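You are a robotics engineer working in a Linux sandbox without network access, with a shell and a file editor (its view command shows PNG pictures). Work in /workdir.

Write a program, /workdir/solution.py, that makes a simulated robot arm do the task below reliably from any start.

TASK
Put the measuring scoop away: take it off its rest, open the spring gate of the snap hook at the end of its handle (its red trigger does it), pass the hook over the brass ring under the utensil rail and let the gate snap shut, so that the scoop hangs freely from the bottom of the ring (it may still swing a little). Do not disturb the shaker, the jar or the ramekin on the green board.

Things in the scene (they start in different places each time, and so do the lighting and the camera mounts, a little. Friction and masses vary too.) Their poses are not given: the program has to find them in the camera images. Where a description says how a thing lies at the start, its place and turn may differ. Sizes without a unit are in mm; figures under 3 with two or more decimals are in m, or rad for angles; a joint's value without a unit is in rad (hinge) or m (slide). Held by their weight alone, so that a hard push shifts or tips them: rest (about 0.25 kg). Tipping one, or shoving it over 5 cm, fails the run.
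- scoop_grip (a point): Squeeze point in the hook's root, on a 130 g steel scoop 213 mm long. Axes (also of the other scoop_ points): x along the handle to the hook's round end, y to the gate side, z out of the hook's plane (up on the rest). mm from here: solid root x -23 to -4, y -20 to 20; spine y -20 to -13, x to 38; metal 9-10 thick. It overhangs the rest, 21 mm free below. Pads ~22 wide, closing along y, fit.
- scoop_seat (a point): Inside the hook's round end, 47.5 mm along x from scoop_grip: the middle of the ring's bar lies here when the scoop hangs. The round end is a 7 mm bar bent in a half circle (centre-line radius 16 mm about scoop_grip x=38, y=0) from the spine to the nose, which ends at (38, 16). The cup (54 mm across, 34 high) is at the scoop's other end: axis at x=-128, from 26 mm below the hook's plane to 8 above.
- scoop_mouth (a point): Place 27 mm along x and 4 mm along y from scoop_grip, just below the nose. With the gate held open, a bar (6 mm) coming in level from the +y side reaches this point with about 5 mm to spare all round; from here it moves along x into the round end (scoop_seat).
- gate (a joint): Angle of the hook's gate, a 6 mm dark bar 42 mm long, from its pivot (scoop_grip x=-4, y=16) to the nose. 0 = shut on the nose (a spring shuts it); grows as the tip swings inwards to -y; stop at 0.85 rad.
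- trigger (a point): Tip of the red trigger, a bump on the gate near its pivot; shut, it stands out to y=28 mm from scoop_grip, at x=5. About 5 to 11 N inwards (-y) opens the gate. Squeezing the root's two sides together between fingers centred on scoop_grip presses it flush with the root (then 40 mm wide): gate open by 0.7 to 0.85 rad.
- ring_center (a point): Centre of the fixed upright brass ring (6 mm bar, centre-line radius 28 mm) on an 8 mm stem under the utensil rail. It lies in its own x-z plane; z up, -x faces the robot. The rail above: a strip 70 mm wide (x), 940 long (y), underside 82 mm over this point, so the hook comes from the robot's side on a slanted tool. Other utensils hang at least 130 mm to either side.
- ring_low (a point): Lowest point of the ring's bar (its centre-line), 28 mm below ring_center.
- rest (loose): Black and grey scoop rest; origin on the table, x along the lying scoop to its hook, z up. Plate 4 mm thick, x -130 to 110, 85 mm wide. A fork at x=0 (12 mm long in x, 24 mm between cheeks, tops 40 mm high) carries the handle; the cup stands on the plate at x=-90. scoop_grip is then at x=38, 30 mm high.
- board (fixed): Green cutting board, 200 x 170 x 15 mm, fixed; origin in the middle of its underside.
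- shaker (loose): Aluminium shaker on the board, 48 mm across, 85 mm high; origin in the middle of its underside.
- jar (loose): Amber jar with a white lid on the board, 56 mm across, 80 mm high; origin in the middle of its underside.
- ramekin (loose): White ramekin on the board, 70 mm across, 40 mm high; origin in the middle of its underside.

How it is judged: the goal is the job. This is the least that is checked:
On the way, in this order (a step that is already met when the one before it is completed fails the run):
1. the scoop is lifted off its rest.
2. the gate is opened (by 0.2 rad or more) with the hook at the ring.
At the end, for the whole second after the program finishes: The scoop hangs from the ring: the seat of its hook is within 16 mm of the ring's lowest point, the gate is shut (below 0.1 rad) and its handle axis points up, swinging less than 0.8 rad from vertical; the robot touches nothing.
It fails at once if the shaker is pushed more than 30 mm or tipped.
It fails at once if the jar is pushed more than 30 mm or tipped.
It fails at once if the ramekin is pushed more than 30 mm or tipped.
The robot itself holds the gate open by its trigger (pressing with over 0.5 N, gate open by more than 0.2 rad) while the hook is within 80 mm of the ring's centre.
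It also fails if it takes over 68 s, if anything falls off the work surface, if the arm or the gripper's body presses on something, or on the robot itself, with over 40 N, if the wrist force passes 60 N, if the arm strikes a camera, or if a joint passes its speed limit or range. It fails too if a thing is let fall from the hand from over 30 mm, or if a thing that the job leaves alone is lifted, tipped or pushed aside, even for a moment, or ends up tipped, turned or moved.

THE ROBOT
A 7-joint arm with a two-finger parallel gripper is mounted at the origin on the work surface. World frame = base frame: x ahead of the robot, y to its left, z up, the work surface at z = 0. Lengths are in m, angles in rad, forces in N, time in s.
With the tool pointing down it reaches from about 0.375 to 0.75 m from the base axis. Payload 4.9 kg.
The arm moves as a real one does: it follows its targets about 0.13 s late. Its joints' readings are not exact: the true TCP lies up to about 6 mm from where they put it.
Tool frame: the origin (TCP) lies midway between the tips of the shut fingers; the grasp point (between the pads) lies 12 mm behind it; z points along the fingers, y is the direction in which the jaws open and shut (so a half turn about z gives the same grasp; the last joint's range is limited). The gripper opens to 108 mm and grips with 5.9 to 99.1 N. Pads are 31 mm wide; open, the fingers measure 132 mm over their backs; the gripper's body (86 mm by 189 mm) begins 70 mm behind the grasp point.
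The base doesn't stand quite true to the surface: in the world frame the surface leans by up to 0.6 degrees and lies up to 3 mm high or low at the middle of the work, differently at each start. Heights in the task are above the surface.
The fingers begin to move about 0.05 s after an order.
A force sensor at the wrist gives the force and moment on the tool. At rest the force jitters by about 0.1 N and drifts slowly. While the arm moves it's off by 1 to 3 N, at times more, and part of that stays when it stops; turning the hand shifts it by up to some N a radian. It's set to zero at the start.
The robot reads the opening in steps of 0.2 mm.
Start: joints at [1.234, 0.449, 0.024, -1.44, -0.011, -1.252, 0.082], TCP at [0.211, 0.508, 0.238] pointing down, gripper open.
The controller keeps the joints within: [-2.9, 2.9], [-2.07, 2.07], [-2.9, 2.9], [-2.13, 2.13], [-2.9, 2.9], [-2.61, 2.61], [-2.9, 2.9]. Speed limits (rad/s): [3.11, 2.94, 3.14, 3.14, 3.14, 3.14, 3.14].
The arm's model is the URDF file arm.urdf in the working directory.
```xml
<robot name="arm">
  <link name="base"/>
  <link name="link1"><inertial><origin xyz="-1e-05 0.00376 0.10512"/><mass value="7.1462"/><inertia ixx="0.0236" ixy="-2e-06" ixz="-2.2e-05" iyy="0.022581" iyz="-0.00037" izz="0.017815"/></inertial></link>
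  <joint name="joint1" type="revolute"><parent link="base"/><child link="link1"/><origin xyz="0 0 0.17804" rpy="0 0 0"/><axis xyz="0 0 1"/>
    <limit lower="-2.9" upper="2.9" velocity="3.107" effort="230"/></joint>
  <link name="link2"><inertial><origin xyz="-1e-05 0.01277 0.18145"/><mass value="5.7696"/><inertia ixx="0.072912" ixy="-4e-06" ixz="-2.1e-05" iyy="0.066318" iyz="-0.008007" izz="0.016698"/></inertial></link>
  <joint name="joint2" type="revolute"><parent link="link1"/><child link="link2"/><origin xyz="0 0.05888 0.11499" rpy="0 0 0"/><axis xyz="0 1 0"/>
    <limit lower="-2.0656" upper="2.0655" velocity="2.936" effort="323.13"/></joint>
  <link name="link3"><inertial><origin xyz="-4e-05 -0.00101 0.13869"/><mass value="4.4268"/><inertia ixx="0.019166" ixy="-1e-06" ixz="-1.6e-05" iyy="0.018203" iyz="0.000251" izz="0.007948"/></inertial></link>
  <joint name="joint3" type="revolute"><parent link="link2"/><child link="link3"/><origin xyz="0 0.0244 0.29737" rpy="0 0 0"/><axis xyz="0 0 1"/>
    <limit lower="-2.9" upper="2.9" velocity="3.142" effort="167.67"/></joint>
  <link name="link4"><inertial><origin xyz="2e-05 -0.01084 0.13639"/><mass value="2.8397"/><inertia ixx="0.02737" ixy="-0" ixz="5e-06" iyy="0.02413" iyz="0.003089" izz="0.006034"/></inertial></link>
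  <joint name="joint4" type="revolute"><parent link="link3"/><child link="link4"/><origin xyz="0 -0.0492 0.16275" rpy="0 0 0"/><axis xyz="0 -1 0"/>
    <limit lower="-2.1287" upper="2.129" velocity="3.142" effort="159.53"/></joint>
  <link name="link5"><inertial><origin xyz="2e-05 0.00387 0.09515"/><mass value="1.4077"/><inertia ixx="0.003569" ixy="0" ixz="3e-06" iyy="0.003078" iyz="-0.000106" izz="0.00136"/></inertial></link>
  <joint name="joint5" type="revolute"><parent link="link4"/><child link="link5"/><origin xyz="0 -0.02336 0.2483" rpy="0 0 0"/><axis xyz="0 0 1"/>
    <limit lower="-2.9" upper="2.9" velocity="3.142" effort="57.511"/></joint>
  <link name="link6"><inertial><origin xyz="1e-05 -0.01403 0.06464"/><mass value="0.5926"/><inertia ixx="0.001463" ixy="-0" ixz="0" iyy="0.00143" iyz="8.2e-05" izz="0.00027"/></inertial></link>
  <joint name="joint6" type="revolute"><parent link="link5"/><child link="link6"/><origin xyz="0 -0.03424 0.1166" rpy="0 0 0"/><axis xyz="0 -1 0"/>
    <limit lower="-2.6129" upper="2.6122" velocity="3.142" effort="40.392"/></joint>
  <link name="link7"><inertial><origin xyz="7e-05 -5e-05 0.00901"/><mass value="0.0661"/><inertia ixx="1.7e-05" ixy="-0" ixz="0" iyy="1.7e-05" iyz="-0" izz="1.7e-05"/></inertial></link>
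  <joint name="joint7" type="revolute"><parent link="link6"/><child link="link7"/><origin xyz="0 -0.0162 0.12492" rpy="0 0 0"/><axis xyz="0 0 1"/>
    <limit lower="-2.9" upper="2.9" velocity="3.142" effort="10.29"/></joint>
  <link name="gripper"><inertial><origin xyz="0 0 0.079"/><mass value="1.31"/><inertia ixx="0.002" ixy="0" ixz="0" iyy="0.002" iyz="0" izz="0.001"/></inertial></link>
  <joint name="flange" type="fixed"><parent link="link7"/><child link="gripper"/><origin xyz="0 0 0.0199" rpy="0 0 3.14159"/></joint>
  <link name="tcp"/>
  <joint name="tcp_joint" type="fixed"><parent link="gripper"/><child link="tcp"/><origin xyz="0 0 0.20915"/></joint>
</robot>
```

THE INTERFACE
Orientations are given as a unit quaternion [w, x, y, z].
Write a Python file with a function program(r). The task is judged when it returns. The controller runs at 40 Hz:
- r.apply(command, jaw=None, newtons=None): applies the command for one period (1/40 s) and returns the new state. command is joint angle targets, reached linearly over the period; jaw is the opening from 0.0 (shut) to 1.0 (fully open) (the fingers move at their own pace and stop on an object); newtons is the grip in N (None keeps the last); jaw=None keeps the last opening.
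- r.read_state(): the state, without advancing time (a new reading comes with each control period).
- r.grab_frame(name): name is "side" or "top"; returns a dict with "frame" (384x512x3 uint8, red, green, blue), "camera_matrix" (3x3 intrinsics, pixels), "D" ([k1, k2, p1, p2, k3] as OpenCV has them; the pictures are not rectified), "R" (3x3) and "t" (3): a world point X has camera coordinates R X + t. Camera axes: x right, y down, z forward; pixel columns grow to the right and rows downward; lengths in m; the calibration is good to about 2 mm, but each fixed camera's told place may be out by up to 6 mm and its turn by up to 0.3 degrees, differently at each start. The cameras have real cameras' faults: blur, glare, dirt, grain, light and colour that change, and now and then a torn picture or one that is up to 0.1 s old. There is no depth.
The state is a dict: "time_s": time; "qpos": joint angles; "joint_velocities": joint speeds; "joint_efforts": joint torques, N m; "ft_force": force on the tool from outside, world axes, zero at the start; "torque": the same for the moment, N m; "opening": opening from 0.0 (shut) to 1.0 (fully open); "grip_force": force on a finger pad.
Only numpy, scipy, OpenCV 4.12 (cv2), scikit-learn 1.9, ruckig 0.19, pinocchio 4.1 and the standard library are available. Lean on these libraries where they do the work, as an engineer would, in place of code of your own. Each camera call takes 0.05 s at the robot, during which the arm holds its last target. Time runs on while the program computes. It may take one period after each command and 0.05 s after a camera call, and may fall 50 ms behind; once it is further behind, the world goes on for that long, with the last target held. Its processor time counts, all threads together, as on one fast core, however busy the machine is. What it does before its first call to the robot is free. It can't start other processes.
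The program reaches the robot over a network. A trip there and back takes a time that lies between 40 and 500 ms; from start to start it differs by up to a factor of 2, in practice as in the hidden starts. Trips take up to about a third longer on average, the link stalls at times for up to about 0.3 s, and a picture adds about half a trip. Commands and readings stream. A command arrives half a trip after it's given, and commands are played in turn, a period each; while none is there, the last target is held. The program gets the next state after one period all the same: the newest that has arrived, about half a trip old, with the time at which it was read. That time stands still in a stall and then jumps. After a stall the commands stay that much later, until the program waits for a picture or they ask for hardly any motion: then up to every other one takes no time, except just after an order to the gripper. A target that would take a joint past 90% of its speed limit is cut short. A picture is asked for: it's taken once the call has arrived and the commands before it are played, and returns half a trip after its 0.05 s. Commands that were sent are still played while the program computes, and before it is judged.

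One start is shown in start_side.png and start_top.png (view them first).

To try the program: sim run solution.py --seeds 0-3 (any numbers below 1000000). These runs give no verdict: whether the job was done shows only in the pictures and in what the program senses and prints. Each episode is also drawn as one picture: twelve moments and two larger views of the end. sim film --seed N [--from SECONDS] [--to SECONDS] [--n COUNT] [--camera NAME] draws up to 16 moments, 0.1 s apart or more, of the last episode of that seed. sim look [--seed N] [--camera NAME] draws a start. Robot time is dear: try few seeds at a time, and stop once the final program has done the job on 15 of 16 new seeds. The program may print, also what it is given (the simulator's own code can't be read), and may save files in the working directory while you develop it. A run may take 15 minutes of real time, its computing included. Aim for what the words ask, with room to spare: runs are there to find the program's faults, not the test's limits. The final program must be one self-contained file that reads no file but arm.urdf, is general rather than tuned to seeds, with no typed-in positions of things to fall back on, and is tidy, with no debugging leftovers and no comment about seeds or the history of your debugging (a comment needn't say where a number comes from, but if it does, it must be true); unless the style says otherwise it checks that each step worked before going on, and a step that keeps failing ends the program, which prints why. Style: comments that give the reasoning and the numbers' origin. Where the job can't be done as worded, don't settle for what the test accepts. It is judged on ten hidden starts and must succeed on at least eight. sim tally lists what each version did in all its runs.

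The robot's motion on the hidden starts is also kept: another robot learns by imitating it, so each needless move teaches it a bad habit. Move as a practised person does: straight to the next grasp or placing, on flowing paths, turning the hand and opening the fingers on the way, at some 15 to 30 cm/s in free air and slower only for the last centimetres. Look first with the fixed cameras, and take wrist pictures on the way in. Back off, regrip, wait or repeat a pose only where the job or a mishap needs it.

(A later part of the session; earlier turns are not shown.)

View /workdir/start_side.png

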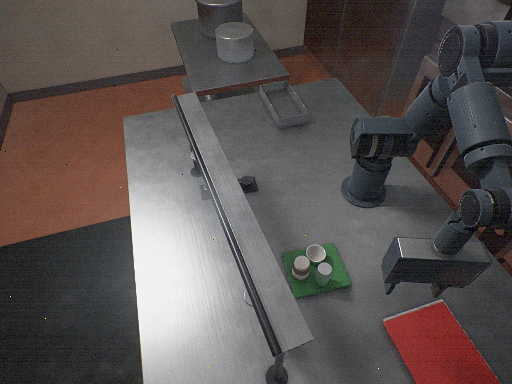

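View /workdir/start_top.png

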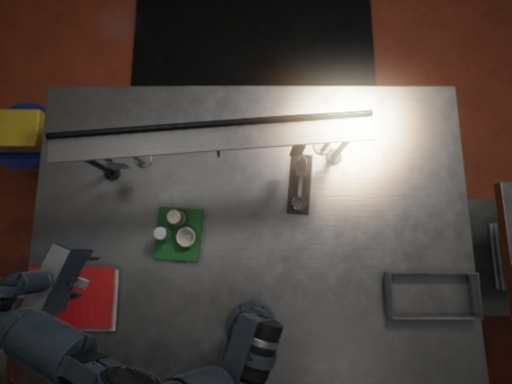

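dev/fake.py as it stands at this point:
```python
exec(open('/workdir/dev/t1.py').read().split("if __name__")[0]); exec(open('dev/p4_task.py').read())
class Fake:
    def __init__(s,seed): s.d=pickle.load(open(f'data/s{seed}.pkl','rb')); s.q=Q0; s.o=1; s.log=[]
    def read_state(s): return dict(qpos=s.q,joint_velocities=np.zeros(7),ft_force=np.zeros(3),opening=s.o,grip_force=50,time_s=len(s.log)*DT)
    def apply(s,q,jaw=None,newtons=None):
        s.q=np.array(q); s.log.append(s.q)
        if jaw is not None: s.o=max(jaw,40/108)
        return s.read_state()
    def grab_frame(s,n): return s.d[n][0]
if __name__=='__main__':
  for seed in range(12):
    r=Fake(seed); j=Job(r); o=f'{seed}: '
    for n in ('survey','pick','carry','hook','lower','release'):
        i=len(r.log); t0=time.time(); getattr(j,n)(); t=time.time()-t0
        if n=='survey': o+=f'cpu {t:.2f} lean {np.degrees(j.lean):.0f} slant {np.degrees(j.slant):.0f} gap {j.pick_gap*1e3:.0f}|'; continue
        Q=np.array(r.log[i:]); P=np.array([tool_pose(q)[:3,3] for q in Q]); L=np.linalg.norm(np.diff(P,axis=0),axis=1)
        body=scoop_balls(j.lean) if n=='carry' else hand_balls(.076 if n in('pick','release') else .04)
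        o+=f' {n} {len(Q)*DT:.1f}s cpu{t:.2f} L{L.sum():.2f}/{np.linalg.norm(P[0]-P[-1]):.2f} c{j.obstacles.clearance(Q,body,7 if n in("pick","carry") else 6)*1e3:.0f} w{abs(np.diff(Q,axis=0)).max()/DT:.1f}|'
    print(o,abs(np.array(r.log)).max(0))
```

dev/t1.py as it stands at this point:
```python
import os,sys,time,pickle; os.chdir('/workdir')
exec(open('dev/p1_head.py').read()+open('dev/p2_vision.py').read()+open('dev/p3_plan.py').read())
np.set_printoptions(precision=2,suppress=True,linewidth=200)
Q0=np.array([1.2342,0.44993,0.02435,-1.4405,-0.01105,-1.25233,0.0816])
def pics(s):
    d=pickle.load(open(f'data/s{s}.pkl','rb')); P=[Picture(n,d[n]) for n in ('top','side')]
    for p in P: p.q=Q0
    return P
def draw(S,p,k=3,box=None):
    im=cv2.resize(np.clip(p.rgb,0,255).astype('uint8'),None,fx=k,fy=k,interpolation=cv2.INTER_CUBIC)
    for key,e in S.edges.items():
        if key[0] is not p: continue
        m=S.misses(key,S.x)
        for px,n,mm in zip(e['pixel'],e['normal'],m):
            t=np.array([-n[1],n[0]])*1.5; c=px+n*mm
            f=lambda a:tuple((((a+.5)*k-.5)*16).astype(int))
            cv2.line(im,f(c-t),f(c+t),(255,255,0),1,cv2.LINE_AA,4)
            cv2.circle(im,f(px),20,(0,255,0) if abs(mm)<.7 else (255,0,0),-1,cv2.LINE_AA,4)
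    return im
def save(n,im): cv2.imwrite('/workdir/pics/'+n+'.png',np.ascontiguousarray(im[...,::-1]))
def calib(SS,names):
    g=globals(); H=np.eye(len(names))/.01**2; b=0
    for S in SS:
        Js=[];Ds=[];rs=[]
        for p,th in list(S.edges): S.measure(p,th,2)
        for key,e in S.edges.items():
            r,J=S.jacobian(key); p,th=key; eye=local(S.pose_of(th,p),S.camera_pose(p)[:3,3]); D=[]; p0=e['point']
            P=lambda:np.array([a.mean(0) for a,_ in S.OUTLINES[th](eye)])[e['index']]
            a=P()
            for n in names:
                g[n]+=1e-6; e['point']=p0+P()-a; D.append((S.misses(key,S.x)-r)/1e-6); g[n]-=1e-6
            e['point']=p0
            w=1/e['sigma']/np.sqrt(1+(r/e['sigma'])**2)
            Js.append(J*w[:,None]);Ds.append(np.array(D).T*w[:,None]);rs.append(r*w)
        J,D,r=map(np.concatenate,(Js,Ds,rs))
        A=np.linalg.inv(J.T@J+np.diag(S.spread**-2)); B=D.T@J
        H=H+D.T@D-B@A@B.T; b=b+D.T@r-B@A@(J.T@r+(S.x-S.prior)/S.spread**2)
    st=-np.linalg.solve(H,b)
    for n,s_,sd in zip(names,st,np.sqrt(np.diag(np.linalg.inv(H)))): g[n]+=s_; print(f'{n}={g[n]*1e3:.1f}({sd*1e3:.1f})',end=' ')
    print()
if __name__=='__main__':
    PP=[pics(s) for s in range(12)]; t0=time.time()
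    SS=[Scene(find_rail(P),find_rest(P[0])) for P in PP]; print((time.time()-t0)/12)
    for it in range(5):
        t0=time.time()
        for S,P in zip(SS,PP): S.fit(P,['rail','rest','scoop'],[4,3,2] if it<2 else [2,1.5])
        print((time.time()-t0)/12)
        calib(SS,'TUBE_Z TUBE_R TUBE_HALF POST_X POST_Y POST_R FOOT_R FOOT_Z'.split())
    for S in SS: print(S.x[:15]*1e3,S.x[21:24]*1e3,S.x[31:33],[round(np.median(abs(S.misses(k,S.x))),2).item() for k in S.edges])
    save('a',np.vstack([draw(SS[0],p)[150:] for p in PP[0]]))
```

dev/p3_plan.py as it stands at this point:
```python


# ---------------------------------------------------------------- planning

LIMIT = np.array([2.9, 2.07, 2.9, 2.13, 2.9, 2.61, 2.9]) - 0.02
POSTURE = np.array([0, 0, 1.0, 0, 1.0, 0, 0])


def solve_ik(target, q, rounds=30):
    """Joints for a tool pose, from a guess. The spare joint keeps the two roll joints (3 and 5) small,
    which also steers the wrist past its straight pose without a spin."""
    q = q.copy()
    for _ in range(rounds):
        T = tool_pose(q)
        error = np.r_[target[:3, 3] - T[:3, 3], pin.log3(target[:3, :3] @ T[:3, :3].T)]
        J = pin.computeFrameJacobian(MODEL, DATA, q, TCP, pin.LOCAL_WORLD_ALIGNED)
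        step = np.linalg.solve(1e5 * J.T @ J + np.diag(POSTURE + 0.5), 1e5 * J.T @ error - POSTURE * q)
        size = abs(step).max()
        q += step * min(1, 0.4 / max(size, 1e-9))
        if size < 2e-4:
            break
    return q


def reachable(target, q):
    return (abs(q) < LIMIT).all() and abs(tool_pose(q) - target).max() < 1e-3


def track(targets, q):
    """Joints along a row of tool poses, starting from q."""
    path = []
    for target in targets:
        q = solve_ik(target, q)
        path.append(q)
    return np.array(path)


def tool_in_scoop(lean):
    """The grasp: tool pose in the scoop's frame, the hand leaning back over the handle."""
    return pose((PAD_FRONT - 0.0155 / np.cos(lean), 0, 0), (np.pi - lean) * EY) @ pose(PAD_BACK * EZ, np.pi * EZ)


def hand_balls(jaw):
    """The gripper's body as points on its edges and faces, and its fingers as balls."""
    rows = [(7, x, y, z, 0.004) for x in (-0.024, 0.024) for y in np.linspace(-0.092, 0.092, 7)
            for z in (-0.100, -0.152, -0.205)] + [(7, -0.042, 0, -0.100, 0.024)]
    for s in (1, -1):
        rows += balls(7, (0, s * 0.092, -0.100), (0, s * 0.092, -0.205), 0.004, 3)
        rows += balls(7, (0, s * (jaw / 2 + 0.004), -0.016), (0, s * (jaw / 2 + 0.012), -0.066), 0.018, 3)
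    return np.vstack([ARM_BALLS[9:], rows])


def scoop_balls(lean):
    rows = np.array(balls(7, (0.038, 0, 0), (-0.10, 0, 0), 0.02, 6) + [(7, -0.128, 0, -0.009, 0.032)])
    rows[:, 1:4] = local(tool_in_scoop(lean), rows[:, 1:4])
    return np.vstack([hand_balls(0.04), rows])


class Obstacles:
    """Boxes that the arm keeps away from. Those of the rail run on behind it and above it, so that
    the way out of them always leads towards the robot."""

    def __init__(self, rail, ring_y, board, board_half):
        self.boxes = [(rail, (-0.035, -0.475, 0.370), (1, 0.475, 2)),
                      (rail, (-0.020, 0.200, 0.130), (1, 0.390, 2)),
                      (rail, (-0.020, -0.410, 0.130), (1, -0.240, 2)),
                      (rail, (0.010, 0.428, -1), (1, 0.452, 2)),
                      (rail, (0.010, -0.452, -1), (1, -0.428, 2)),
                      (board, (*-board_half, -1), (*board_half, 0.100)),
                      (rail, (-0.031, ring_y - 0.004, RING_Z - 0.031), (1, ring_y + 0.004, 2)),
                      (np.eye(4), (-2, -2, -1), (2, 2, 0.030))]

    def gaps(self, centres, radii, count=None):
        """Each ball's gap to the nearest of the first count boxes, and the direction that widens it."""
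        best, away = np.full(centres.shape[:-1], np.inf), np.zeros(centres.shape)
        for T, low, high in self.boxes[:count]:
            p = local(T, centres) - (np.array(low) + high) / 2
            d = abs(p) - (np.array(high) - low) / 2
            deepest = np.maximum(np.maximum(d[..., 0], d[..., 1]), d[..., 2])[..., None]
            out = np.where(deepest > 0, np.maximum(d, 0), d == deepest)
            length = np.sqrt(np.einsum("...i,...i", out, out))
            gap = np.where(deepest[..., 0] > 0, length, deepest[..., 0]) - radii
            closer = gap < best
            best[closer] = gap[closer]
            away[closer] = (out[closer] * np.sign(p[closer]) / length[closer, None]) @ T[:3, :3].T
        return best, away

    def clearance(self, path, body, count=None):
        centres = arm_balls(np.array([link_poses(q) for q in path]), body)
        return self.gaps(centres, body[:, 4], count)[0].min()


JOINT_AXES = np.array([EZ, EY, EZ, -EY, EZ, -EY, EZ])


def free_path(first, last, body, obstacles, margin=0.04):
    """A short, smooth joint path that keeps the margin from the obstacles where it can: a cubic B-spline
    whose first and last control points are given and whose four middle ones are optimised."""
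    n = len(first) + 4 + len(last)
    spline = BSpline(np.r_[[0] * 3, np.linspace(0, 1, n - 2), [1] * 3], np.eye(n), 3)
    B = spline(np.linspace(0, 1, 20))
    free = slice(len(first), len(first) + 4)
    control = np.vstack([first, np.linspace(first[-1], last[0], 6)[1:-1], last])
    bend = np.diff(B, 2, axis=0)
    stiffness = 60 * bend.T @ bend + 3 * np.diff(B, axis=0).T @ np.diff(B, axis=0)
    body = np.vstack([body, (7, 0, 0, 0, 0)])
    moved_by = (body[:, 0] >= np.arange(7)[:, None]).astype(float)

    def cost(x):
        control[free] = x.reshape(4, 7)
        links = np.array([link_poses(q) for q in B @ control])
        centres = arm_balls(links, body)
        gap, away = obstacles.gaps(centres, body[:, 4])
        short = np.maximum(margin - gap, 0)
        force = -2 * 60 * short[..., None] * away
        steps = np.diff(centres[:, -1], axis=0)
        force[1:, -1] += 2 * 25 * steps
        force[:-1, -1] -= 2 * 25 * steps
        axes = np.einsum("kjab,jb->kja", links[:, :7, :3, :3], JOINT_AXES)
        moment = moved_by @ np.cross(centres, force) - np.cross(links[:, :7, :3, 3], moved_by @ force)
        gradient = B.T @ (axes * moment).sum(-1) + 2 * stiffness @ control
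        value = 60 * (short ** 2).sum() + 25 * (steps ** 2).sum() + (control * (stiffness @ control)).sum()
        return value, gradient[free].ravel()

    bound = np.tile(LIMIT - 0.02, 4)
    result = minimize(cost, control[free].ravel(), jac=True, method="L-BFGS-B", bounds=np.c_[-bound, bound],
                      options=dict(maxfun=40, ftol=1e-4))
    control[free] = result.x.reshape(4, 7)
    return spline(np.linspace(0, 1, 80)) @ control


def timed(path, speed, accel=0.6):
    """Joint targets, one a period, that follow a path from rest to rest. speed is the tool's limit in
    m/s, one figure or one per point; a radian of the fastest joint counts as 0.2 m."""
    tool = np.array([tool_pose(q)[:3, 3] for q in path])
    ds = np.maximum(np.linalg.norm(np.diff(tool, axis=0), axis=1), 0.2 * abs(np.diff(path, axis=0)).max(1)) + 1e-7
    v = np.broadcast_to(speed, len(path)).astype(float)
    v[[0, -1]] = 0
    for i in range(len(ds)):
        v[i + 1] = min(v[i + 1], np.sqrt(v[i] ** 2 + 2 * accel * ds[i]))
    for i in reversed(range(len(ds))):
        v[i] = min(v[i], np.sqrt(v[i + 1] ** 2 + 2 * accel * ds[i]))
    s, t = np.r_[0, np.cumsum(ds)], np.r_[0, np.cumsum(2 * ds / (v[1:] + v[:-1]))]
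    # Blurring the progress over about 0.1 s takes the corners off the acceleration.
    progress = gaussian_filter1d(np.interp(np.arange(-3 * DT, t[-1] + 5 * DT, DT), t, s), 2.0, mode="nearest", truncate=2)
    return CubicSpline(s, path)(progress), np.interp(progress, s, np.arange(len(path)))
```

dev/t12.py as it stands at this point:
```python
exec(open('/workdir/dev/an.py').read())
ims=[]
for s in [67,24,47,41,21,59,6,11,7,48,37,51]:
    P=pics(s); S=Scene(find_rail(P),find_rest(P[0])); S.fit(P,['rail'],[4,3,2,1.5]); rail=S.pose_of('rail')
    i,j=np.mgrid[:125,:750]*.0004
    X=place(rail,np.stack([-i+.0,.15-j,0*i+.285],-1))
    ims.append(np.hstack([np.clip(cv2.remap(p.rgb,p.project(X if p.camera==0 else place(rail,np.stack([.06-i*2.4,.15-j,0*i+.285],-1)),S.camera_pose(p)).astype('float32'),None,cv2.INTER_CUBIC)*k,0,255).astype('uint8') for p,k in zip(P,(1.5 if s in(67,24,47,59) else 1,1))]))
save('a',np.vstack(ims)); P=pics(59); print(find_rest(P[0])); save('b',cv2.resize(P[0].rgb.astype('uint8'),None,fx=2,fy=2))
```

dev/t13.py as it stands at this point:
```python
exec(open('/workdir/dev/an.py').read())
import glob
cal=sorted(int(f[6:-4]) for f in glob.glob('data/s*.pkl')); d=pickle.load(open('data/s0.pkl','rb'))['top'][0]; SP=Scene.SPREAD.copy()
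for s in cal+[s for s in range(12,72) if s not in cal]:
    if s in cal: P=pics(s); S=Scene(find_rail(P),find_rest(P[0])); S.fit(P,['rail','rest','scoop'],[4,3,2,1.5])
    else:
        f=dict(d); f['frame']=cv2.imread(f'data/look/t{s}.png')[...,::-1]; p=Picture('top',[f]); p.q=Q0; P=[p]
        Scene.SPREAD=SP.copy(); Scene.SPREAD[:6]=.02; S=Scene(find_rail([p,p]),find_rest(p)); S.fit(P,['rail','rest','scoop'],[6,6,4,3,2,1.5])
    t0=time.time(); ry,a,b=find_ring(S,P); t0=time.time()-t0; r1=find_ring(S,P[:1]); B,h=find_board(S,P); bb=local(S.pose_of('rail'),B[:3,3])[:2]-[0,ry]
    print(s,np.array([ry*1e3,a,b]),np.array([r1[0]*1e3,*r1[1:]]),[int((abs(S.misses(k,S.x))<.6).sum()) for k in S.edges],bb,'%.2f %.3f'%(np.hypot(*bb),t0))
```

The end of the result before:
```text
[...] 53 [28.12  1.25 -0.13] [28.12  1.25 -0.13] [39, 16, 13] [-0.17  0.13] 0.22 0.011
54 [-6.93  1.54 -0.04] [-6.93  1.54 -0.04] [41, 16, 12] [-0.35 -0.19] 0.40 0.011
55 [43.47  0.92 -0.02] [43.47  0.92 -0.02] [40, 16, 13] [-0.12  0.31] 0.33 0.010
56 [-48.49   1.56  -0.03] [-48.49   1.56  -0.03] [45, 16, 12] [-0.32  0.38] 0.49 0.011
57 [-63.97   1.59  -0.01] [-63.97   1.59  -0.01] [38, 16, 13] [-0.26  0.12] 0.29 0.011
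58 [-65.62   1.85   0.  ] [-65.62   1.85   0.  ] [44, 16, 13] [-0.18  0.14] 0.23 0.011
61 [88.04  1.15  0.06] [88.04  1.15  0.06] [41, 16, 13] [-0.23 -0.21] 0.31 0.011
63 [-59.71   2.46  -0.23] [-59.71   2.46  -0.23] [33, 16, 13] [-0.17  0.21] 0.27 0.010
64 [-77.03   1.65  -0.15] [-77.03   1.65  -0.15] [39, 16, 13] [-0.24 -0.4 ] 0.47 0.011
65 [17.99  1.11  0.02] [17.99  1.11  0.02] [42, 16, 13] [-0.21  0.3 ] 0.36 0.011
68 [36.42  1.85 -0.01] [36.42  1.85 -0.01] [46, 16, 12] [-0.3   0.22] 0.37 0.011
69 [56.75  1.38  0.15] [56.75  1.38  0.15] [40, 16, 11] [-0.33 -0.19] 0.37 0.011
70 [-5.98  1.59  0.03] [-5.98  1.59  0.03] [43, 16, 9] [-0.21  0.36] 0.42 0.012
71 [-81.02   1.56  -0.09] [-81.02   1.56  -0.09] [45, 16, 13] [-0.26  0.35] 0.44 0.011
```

```bash
cd /workdir/dev; python - <<'E'
s=open('fake.py').read().replace("for seed in range(12):","for seed in map(int,sys.argv[1:]):").replace("t0=time.time(); getattr(j,n)(); t=time.time()-t0","t0=time.time()\n        try: getattr(j,n)()\n        except Failure as e: o+=str(e); r.log.append(Q0); break\n        t=time.time()-t0").replace("class Fake:","Job.sight_hand=lambda s:s.first_pictures\nScene.measure_hook=lambda s,p:1\nclass Fake:").replace("cpu{t:.2f} ","")
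open('fake.py','w').write(s)
E
python fake.py 67 34 60 18 14 27 59 50 24 47 48 66 36 41 21 51 37 62
```

```text
67: cpu 0.43 lean 20 slant 26 gap 8| pick 4.8s L0.83/0.79 c20 w0.7| carry 1.8s L0.28/0.27 c7 w0.7| hook 2.2s L0.07/0.05 c31 w0.2| lower 2.0s L0.08/0.08 c27 w0.2| release 0.9s L0.07/0.07 c27 w0.4| [1.23 0.59 0.14 2.1  0.25 1.25 0.5 ]
34: the hand cannot get at the scoop [1.23 0.45 0.02 1.44 0.01 1.25 0.08]
60: cpu 0.42 lean 36 slant 44 gap 1| pick 3.4s L0.40/0.37 c-1 w1.3| carry 3.0s L0.54/0.47 c-1 w1.5| hook 2.2s L0.07/0.05 c58 w0.2| lower 2.5s L0.10/0.09 c58 w0.2| release 0.9s L0.07/0.07 c47 w0.6| [1.53 1.05 0.7  2.11 1.09 1.25 1.73]
18: cpu 0.43 lean 28 slant 30 gap 3| pick 4.0s L0.60/0.56 c6 w0.8| carry 1.9s L0.32/0.30 c2 w1.1| hook 2.2s L0.07/0.05 c40 w0.3| lower 2.2s L0.09/0.09 c35 w0.2| release 0.9s L0.07/0.07 c35 w0.4| [1.23 0.81 0.52 2.12 0.17 1.25 0.84]
14: the hand cannot get at the scoop [1.23 0.45 0.02 1.44 0.01 1.25 0.08]
27: the hand cannot get at the scoop [1.23 0.45 0.02 1.44 0.01 1.25 0.08]
59: cpu 0.42 lean 36 slant 42 gap 18| pick 3.6s L0.46/0.43 c25 w1.1| carry 2.7s L0.56/0.51 c19 w1.3| hook 2.2s L0.07/0.05 c57 w0.2| lower 2.4s L0.10/0.09 c55 w0.2| release 0.9s L0.07/0.07 c47 w0.5| [1.29 0.93 0.65 2.1  0.79 1.25 1.26]
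50: the hand cannot get at the scoop [1.23 0.45 0.02 1.44 0.01 1.25 0.08]
24: cpu 0.42 lean 0 slant 30 gap 73| pick 5.3s L0.97/0.93 c34 w0.7| carry 2.5s L0.49/0.46 c26 w0.5| hook 2.2s L0.07/0.05 c33 w0.3| lower 1.5s L0.06/0.06 c31 w0.1| release 0.9s L0.07/0.07 c31 w0.4| [1.23 0.71 0.07 2.09 0.12 1.25 0.23]
47: cpu 0.44 lean 4 slant 24 gap 39| pick 3.7s L0.49/0.46 c38 w0.5| carry 2.0s L0.36/0.33 c25 w0.6| hook 2.2s L0.07/0.05 c25 w0.2| lower 1.6s L0.06/0.06 c24 w0.1| release 0.9s L0.07/0.07 c24 w0.4| [1.23 0.68 0.18 2.09 0.37 1.25 0.86]
48: cpu 0.43 lean 24 slant 36 gap 34| pick 5.2s L0.96/0.91 c34 w0.6| carry 2.4s L0.46/0.44 c27 w0.6| hook 2.2s L0.07/0.05 c46 w0.2| lower 2.1s L0.09/0.08 c42 w0.1| release 0.9s L0.07/0.07 c38 w0.3| [1.23 0.73 0.44 1.94 0.35 1.25 0.74]
66: the hand cannot get at the scoop [1.23 0.45 0.02 1.44 0.01 1.25 0.08]
36: cpu 0.44 lean 0 slant 34 gap 143| pick 3.6s L0.47/0.45 c142 w0.5| carry 2.6s L0.52/0.48 c21 w0.6| hook 2.2s L0.07/0.05 c40 w0.2| lower 1.5s L0.06/0.06 c38 w0.2| release 0.9s L0.07/0.07 c37 w0.5| [1.23 0.85 0.47 2.04 0.45 1.25 0.89]
41: cpu 0.43 lean 0 slant 36 gap 171| pick 3.2s L0.36/0.34 c169 w0.5| carry 2.6s L0.53/0.50 c19 w0.5| hook 2.2s L0.07/0.05 c42 w0.2| lower 1.5s L0.06/0.06 c41 w0.2| release 0.9s L0.07/0.07 c38 w0.4| [1.23 0.68 0.37 2.04 0.32 1.25 0.54]
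21: cpu 0.44 lean 4 slant 34 gap 42| pick 5.2s L0.95/0.90 c36 w0.7| carry 2.8s L0.59/0.56 c25 w1.0| hook 2.2s L0.07/0.05 c39 w0.2| lower 1.6s L0.06/0.06 c28 w0.1| release 0.9s L0.07/0.07 c28 w0.3| [1.23 0.66 0.43 1.84 0.39 1.25 1.02]
51: cpu 0.46 lean 0 slant 24 gap 92| pick 3.8s L0.51/0.48 c90 w0.5| carry 2.2s L0.42/0.39 c24 w0.5| hook 2.2s L0.07/0.05 c23 w0.2| lower 1.5s L0.06/0.06 c22 w0.1| release 0.9s L0.07/0.07 c22 w0.4| [1.23 0.73 0.2  2.08 0.39 1.25 0.92]
37: cpu 0.45 lean 8 slant 28 gap 43| pick 4.8s L0.81/0.78 c35 w0.7| carry 2.0s L0.34/0.33 c29 w0.9| hook 2.2s L0.07/0.05 c32 w0.2| lower 1.7s L0.07/0.06 c30 w0.1| release 0.9s L0.07/0.07 c30 w0.4| [1.23 0.58 0.09 2.08 0.18 1.25 0.94]
62: cpu 0.44 lean 0 slant 34 gap 94| pick 4.0s L0.58/0.55 c93 w0.6| carry 1.8s L0.28/0.27 c22 w1.0| hook 2.2s L0.07/0.05 c36 w0.2| lower 1.5s L0.06/0.06 c35 w0.1| release 0.9s L0.07/0.07 c33 w0.3| [1.23 0.66 0.45 1.86 0.39 1.25 1.24]
```

```bash
cd /workdir/dev; python - <<'E'
s=open('p3_plan.py').read()
s=s.replace("def solve_ik(target, q, rounds=30):","def solve_ik(target, q, swivel=None, rounds=30):").replace('''    q = q.copy()
    for _ in range(rounds):''','''    q = q.copy()
    weight, posture = (POSTURE, np.zeros(7)) if swivel is None else (20 * np.eye(7)[2], swivel * np.eye(7)[2])
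    for _ in range(rounds):''').replace("np.diag(POSTURE + 0.5), 1e5 * J.T @ error - POSTURE * q)","np.diag(weight + 0.3), 1e5 * J.T @ error + weight * (posture - q))")
s=s.replace("def track(targets, q):","def track(targets, q, swivel=None):").replace("q = solve_ik(target, q)","q = solve_ik(target, q, swivel)")
open('p3_plan.py','w').write(s)
E
cat > t14.py <<'E'
exec(open('/workdir/dev/fake.py').read().split("if __name__=='__main__':\n  for")[0])
Job.choose_lean=Job.choose_slant=lambda s:0
for seed in (67,34,60,18,14,27,59,50,66):
    j=Job(Fake(seed)); j.survey(); print(seed); O=j.obstacles; body=hand_balls(.072)
    for sw in (-1.2,-.9,-.6,-.3,0,.3,.6,.9,1.2):
        best=(-1,)
        for lean in np.radians(np.arange(0,50,2)):
            g=[j.grasp_pose(lean,s) for s in (0,1)]; poses=g+[pose(.025*EZ)@g[1]]
            q=facing(poses[0]); q[0]-=sw*.7; q[2]=sw
            qs=track(poses,q,sw)
            if all(map(reachable,poses,qs)):
                c=O.clearance(qs,body,7)
                if c>best[0]: best=(c,lean,qs)
        if best[0]>-1:
            gp=O.gaps(arm_balls(np.array([link_poses(q) for q in best[2]]),body),body[:,4],7)[0]; i=np.unravel_index(gp.argmin(),gp.shape)
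            print('  ',sw,'gap %.0f lean %.0f'%(best[0]*1e3,np.degrees(best[1])),best[2][0],i[0],body[i[1]]*[1,1e3,1e3,1e3,1e3])
E
python t14.py
```

```text
67
   -1.2 gap 39 lean 40 [ 0.18  1.3  -1.2  -2.06  2.2  -1.34 -1.99] 2 [   7.   24.   92. -100.    4.]
   -0.9 gap 39 lean 40 [ 0.05  1.02 -0.9  -2.08  2.13 -1.03 -2.19] 2 [   7.   24.   92. -100.    4.]
   -0.6 gap 36 lean 36 [-0.11  0.81 -0.6  -2.06  1.99 -0.68 -2.21] 0 [   7.   24.   92. -152.    4.]
   -0.3 gap 30 lean 34 [-0.31  0.68 -0.3  -2.07  1.92 -0.45 -2.25] 2 [ 5.  0. 78.  0. 46.]
   0 gap -1 lean 30 [-0.48  0.6   0.   -2.06  1.58 -0.2  -1.93] 0 [ 5.  0. 78.  0. 46.]
   0.3 gap 8 lean 16 [-0.53  0.56  0.3  -2.08 -0.37 -0.26  0.12] 2 [   7.   24.  -92. -205.    4.]
   0.6 gap -12 lean 12 [-0.75  0.57  0.6  -2.1  -0.7  -0.43  0.43] 2 [  5.   0. -18.   0.  36.]
   0.9 gap -35 lean 8 [-0.95  0.64  0.9  -2.09 -0.84 -0.64  0.58] 2 [  5.   0. -18.   0.  36.]
   1.2 gap -47 lean 6 [-1.13  0.76  1.2  -2.11 -0.99 -0.86  0.73] 2 [  5.   0. -18.   0.  36.]
34
   -1.2 gap 6 lean 48 [-0.43  1.43 -1.2  -1.73  2.09 -1.77 -2.35] 0 [   7.   24.   92. -100.    4.]
   -0.9 gap 6 lean 48 [-0.52  1.19 -0.9  -1.74  1.88 -1.47 -2.45] 0 [   7.   24.   92. -100.    4.]
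   -0.6 gap 6 lean 48 [-0.67  1.01 -0.6  -1.77  1.71 -1.21 -2.5 ] 0 [   7.   24.   92. -100.    4.]
   -0.3 gap 6 lean 48 [-0.86  0.89 -0.3  -1.82  1.58 -0.98 -2.51] 0 [   7.   24.   92. -100.    4.]
   0 gap 6 lean 48 [-1.06  0.81 -0.   -1.87  1.46 -0.78 -2.5 ] 0 [   7.   24.   92. -100.    4.]
   0.3 gap 6 lean 48 [-1.27  0.78  0.3  -1.93  1.33 -0.59 -2.46] 0 [   7.   24.   92. -100.    4.]
   0.6 gap 6 lean 48 [-1.47  0.79  0.6  -1.99  1.17 -0.4  -2.34] 0 [   7.   24.   92. -100.    4.]
   0.9 gap 6 lean 48 [-1.65  0.84  0.9  -2.06  0.82 -0.21 -2.02] 0 [   7.   24.   92. -100.    4.]
   1.2 gap -20 lean 18 [-1.53  0.81  1.2  -2.08 -0.97 -0.66  0.04] 0 [   7.     24.     30.67 -152.      4.  ]
60
   -1.2 gap 18 lean 48 [ 1.78  1.56 -1.2  -1.74  1.07 -0.45  0.72] 2 [   7.   24.  -92. -100.    4.]
   -0.9 gap 18 lean 48 [ 1.74  1.33 -0.9  -1.86  0.15 -0.2   1.52] 2 [   7.   24.  -92. -100.    4.]
   -0.6 gap 18 lean 48 [ 1.53  1.04 -0.6  -2.03 -1.36 -0.34  2.83] 2 [   7.   24.  -92. -100.    4.]
   -0.3 gap 14 lean 46 [ 1.3   0.88 -0.3  -2.08 -1.51 -0.56  2.84] 2 [   7.   24.  -92. -100.    4.]
   0 gap 3 lean 38 [ 1.    0.74 -0.   -2.11 -1.47 -0.63  2.65] 2 [   7.   24.  -92. -100.    4.]
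   0.3 gap -7 lean 22 [ 0.66  0.64  0.3  -2.04 -1.09 -0.6   2.12] 0 [   7.   24.  -92. -100.    4.]
   0.6 gap -7 lean 22 [ 0.43  0.64  0.6  -2.1  -1.23 -0.75  2.23] 0 [   7.   24.  -92. -100.    4.]
   0.9 gap -13 lean 16 [ 0.18  0.69  0.9  -2.1  -1.16 -0.87  2.13] 2 [   7.     24.    -30.67 -100.      4.  ]
   1.2 gap -18 lean 12 [-0.02  0.8   1.2  -2.09 -1.18 -1.06  2.11] 2 [   7.     24.    -30.67 -100.      4.  ]
18
   -1.2 gap 30 lean 44 [ 1.15  1.35 -1.2  -2.09  2.38 -0.71 -1.28] 2 [   7.   24.  -92. -100.    4.]
   -0.9 gap 23 lean 40 [ 0.96  1.01 -0.9  -2.07  2.45 -0.44 -1.66] 2 [   7.   24.  -92. -100.    4.]
   -0.6 gap 6 lean 30 [ 0.8   0.82 -0.6  -1.94  1.45 -0.14 -0.81] 2 [   7.   24.  -92. -100.    4.]
   -0.3 gap 16 lean 36 [ 0.71  0.74 -0.3  -2.1   0.76  0.26 -0.11] 2 [   7.   24.  -92. -100.    4.]
   0 gap 13 lean 34 [ 0.41  0.63  0.   -2.09  1.22  0.32 -0.73] 2 [   7.   24.  -92. -100.    4.]
   0.3 gap -8 lean 12 [ 0.1   0.59  0.3  -2.03 -0.67 -0.43  1.08] 2 [   7.   24.  -92. -152.    4.]
   0.6 gap -9 lean 10 [-0.13  0.59  0.6  -2.07 -0.84 -0.55  1.23] 2 [   7.   24.  -92. -205.    4.]
   0.9 gap -9 lean 8 [-0.35  0.65  0.9  -2.09 -0.96 -0.71  1.33] 0 [   7.   24.  -92. -152.    4.]
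   1.2 gap -10 lean 6 [-0.54  0.77  1.2  -2.1  -1.06 -0.92  1.41] 0 [   7.   24.  -92. -152.    4.]
14
   -1.2 gap -6 lean 48 [ 1.39  1.43 -1.2  -2.04  2.27 -0.46 -0.88] 2 [   7.   24.  -92. -100.    4.]
   -0.9 gap -10 lean 32 [ 1.15  1.05 -0.9  -1.9   1.42 -0.29 -0.38] 2 [   7.   24.  -92. -100.    4.]
   -0.6 gap -6 lean 48 [ 1.22  1.04 -0.6  -2.1   0.86  0.36  0.35] 2 [   7.   24.  -92. -100.    4.]
   -0.3 gap -7 lean 46 [ 0.95  0.83 -0.3  -2.11  1.14  0.51 -0.15] 2 [   7.   24.  -92. -100.    4.]
   0 gap -12 lean 40 [ 0.63  0.68 -0.   -2.11  1.33  0.54 -0.55] 2 [   7.   24.  -92. -100.    4.]
   0.3 gap -16 lean 10 [ 0.21  0.6   0.3  -2.   -0.62 -0.51  1.24] 2 [   7.  -24.  -92. -152.    4.]
   0.6 gap -16 lean 10 [-0.02  0.59  0.6  -2.08 -0.87 -0.59  1.47] 2 [   7.  -24.  -92. -152.    4.]
   0.9 gap -19 lean 6 [-0.25  0.65  0.9  -2.07 -0.9  -0.76  1.48] 2 [   7.  -24.  -92. -205.    4.]
   1.2 gap -20 lean 4 [-0.44  0.77  1.2  -2.09 -1.01 -0.96  1.58] 1 [  5.   0. -18.   0.  36.]
27
   -1.2 gap -4 lean 32 [ 1.23  1.22 -1.2  -2.09  1.98 -0.73 -1.08] 2 [   7.   24.  -92. -100.    4.]
   -0.9 gap -7 lean 30 [ 1.09  0.92 -0.9  -2.08  1.88 -0.39 -1.18] 2 [   7.   24.  -92. -100.    4.]
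   -0.6 gap -13 lean 26 [ 0.93  0.74 -0.6  -2.06  1.36 -0.16 -0.76] 2 [   7.   24.  -92. -100.    4.]
   -0.3 gap -20 lean 14 [ 0.71  0.64 -0.3  -2.03  0.21 -0.28  0.32] 2 [   7.   24.  -92. -100.    4.]
   0 gap -28 lean 10 [ 0.45  0.56 -0.   -2.08 -0.23 -0.35  0.7 ] 2 [   7.   24.  -92. -152.    4.]
   0.3 gap -37 lean 6 [ 0.2   0.53  0.3  -2.09 -0.44 -0.48  0.87] 2 [   7.   24.  -92. -152.    4.]
   0.6 gap -40 lean 0 [-0.05  0.56  0.6  -2.05 -0.51 -0.67  0.92] 2 [   7.   24.  -92. -152.    4.]
59
   -1.2 gap 41 lean 48 [ 1.45  1.39 -1.2  -2.09  2.5  -0.72 -1.36] 2 [  7.   0. -48. -66.  18.]
   -0.9 gap 34 lean 42 [ 1.25  1.03 -0.9  -2.05  2.49 -0.44 -1.71] 2 [  7.   0. -48. -66.  18.]
   -0.6 gap 21 lean 32 [ 1.09  0.83 -0.6  -1.91  1.51 -0.13 -0.89] 2 [   7.     24.    -61.33 -100.      4.  ]
   -0.3 gap 32 lean 40 [ 1.03  0.78 -0.3  -2.11  0.69  0.35 -0.03] 2 [  7.   0. -48. -66.  18.]
   0 gap 30 lean 38 [ 0.74  0.66 -0.   -2.1   1.06  0.39 -0.56] 2 [  7.   0. -48. -66.  18.]
   0.3 gap 24 lean 34 [ 0.45  0.61  0.3  -2.09  1.38  0.44 -1.01] 2 [   7.     24.    -61.33 -100.      4.  ]
   0.6 gap -3 lean 14 [ 0.17  0.61  0.6  -2.08 -1.   -0.53  1.36] 2 [   7.     24.    -61.33 -100.      4.  ]
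   0.9 gap -5 lean 12 [-0.04  0.66  0.9  -2.1  -1.08 -0.7   1.42] 2 [   7.     24.    -30.67 -100.      4.  ]
   1.2 gap -9 lean 10 [-0.22  0.78  1.2  -2.11 -1.16 -0.93  1.47] 2 [   7.     24.    -30.67 -100.      4.  ]
50
   -1.2 gap -5 lean 32 [ 1.63  1.25 -1.2  -2.09  1.79 -0.6  -0.58] 2 [   7.   24.  -92. -100.    4.]
   -0.9 gap -5 lean 32 [ 1.52  0.96 -0.9  -2.11  1.7  -0.23 -0.63] 2 [   7.   24.  -92. -100.    4.]
   -0.6 gap -19 lean 22 [ 1.32  0.76 -0.6  -2.1   0.65 -0.17  0.3 ] 2 [   7.   24.  -92. -100.    4.]
   -0.3 gap -24 lean 12 [ 1.01  0.62 -0.3  -2.08  0.1  -0.32  0.7 ] 1 [   7.   24.  -92. -152.    4.]
   0 gap -36 lean 6 [ 0.72  0.55 -0.   -2.09 -0.15 -0.44  0.87] 1 [   7.   24.  -92. -152.    4.]
   0.3 gap -44 lean 2 [ 0.45  0.52  0.3  -2.11 -0.32 -0.53  1.01] 1 [   7.   24.  -92. -152.    4.]
66
   -1.2 gap 11 lean 48 [-0.1   1.46 -1.2  -1.87  1.97 -1.93 -2.63] 2 [   7.   24.   92. -100.    4.]
   -0.9 gap 11 lean 48 [-0.2   1.2  -0.9  -1.88  1.77 -1.59 -2.7 ] 2 [   7.   24.   92. -100.    4.]
   -0.6 gap 11 lean 48 [-0.36  1.   -0.6  -1.91  1.62 -1.3  -2.72] 2 [   7.   24.   92. -100.    4.]
   -0.3 gap 11 lean 48 [-0.56  0.87 -0.3  -1.96  1.49 -1.06 -2.71] 2 [   7.   24.   92. -100.    4.]
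   0 gap 11 lean 48 [-0.77  0.79  0.   -2.01  1.38 -0.85 -2.68] 2 [   7.   24.   92. -100.    4.]
   0.3 gap -4 lean 36 [-0.82  0.64  0.3  -2.06  1.04 -0.5  -2.21] 2 [   7.   24.   92. -100.    4.]
   0.6 gap -25 lean 6 [-0.66  0.57  0.6  -2.06 -0.43 -0.57 -0.46] 0 [   7.     0.    92.  -152.5    4. ]
   0.9 gap -25 lean 0 [-0.81  0.63  0.9  -2.07 -0.71 -0.78 -0.14] 1 [   7.    0.   92. -205.    4.]
```

```bash
cd /workdir/dev; cat > t15.py <<'E'
exec(open('/workdir/dev/an.py').read())
import glob
V=[]
for s in sorted(int(f[6:-4]) for f in glob.glob('data/s*.pkl')):
    P=pics(s); S=Scene(find_rail(P),find_rest(P[0])); S.fit(P,['rail','rest','scoop'],[4,3,2,1.5])
    for p in P:
        g=np.log(cv2.GaussianBlur(p.grey,(0,0),.5)+10); V.append((S,p,np.minimum(np.hypot(cv2.Sobel(g,-1,1,0),cv2.Sobel(g,-1,0,1)),.6)))
def avg(X):
    a=0;n=1e-3
    for S,p,g in V:
        R=S.pose_of('rail'); cam=S.camera_pose(p); px=p.project(place(R,X),cam)
        m=~behind_box(local(R,cam[:3,3]),X,np.array([-.039,-.48,.37]),np.array([.06,.48,.38]))&(px[...,1]<380)
        a=a+sample(g,px)*m; n=n+m
    im=cv2.cvtColor(np.clip(a/n*600,0,255).astype('uint8'),cv2.COLOR_GRAY2RGB); im[::50,::5]=(255,255,0); im[::5,::50]=(255,255,0); return im
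cols=[]
for y0 in (.45,-.2):
    i,j=np.mgrid[:250,:250]*.001
    cols.append(np.hstack([avg(np.stack([0*i+x,y0-j,.35-i],-1)) for x in (-.01,0,.01)]))
r=[np.hstack(cols)]
i,j=np.mgrid[:150,:250]*.001
for zs in ((.13,.14,.15),(.16,.17,.18),(.19,.2,.21)):
    r.append(np.hstack([avg(np.stack([.1-i,y0-j,0*i+z],-1)) for y0 in (.45,-.2) for z in zs]))
save('a',np.vstack(r))
E
python t15.py
```

View /workdir/pics/a.png

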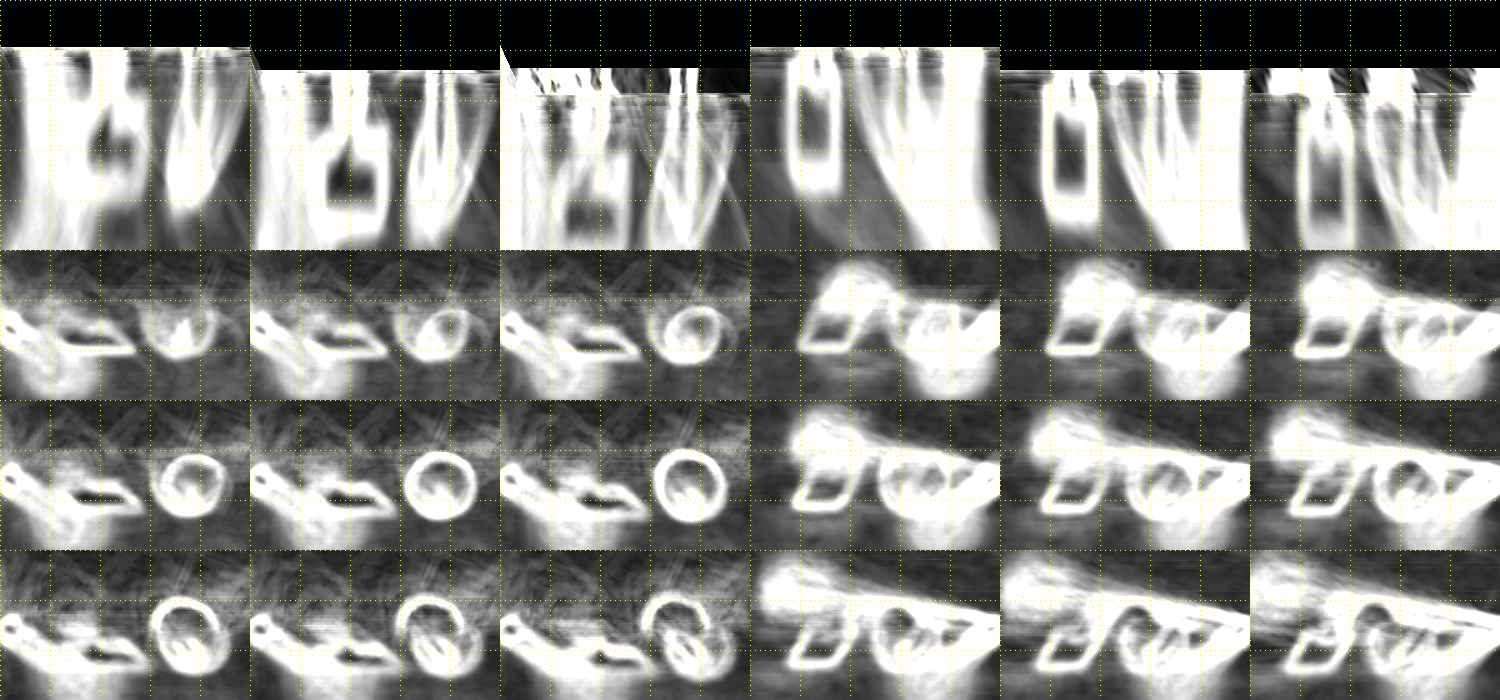

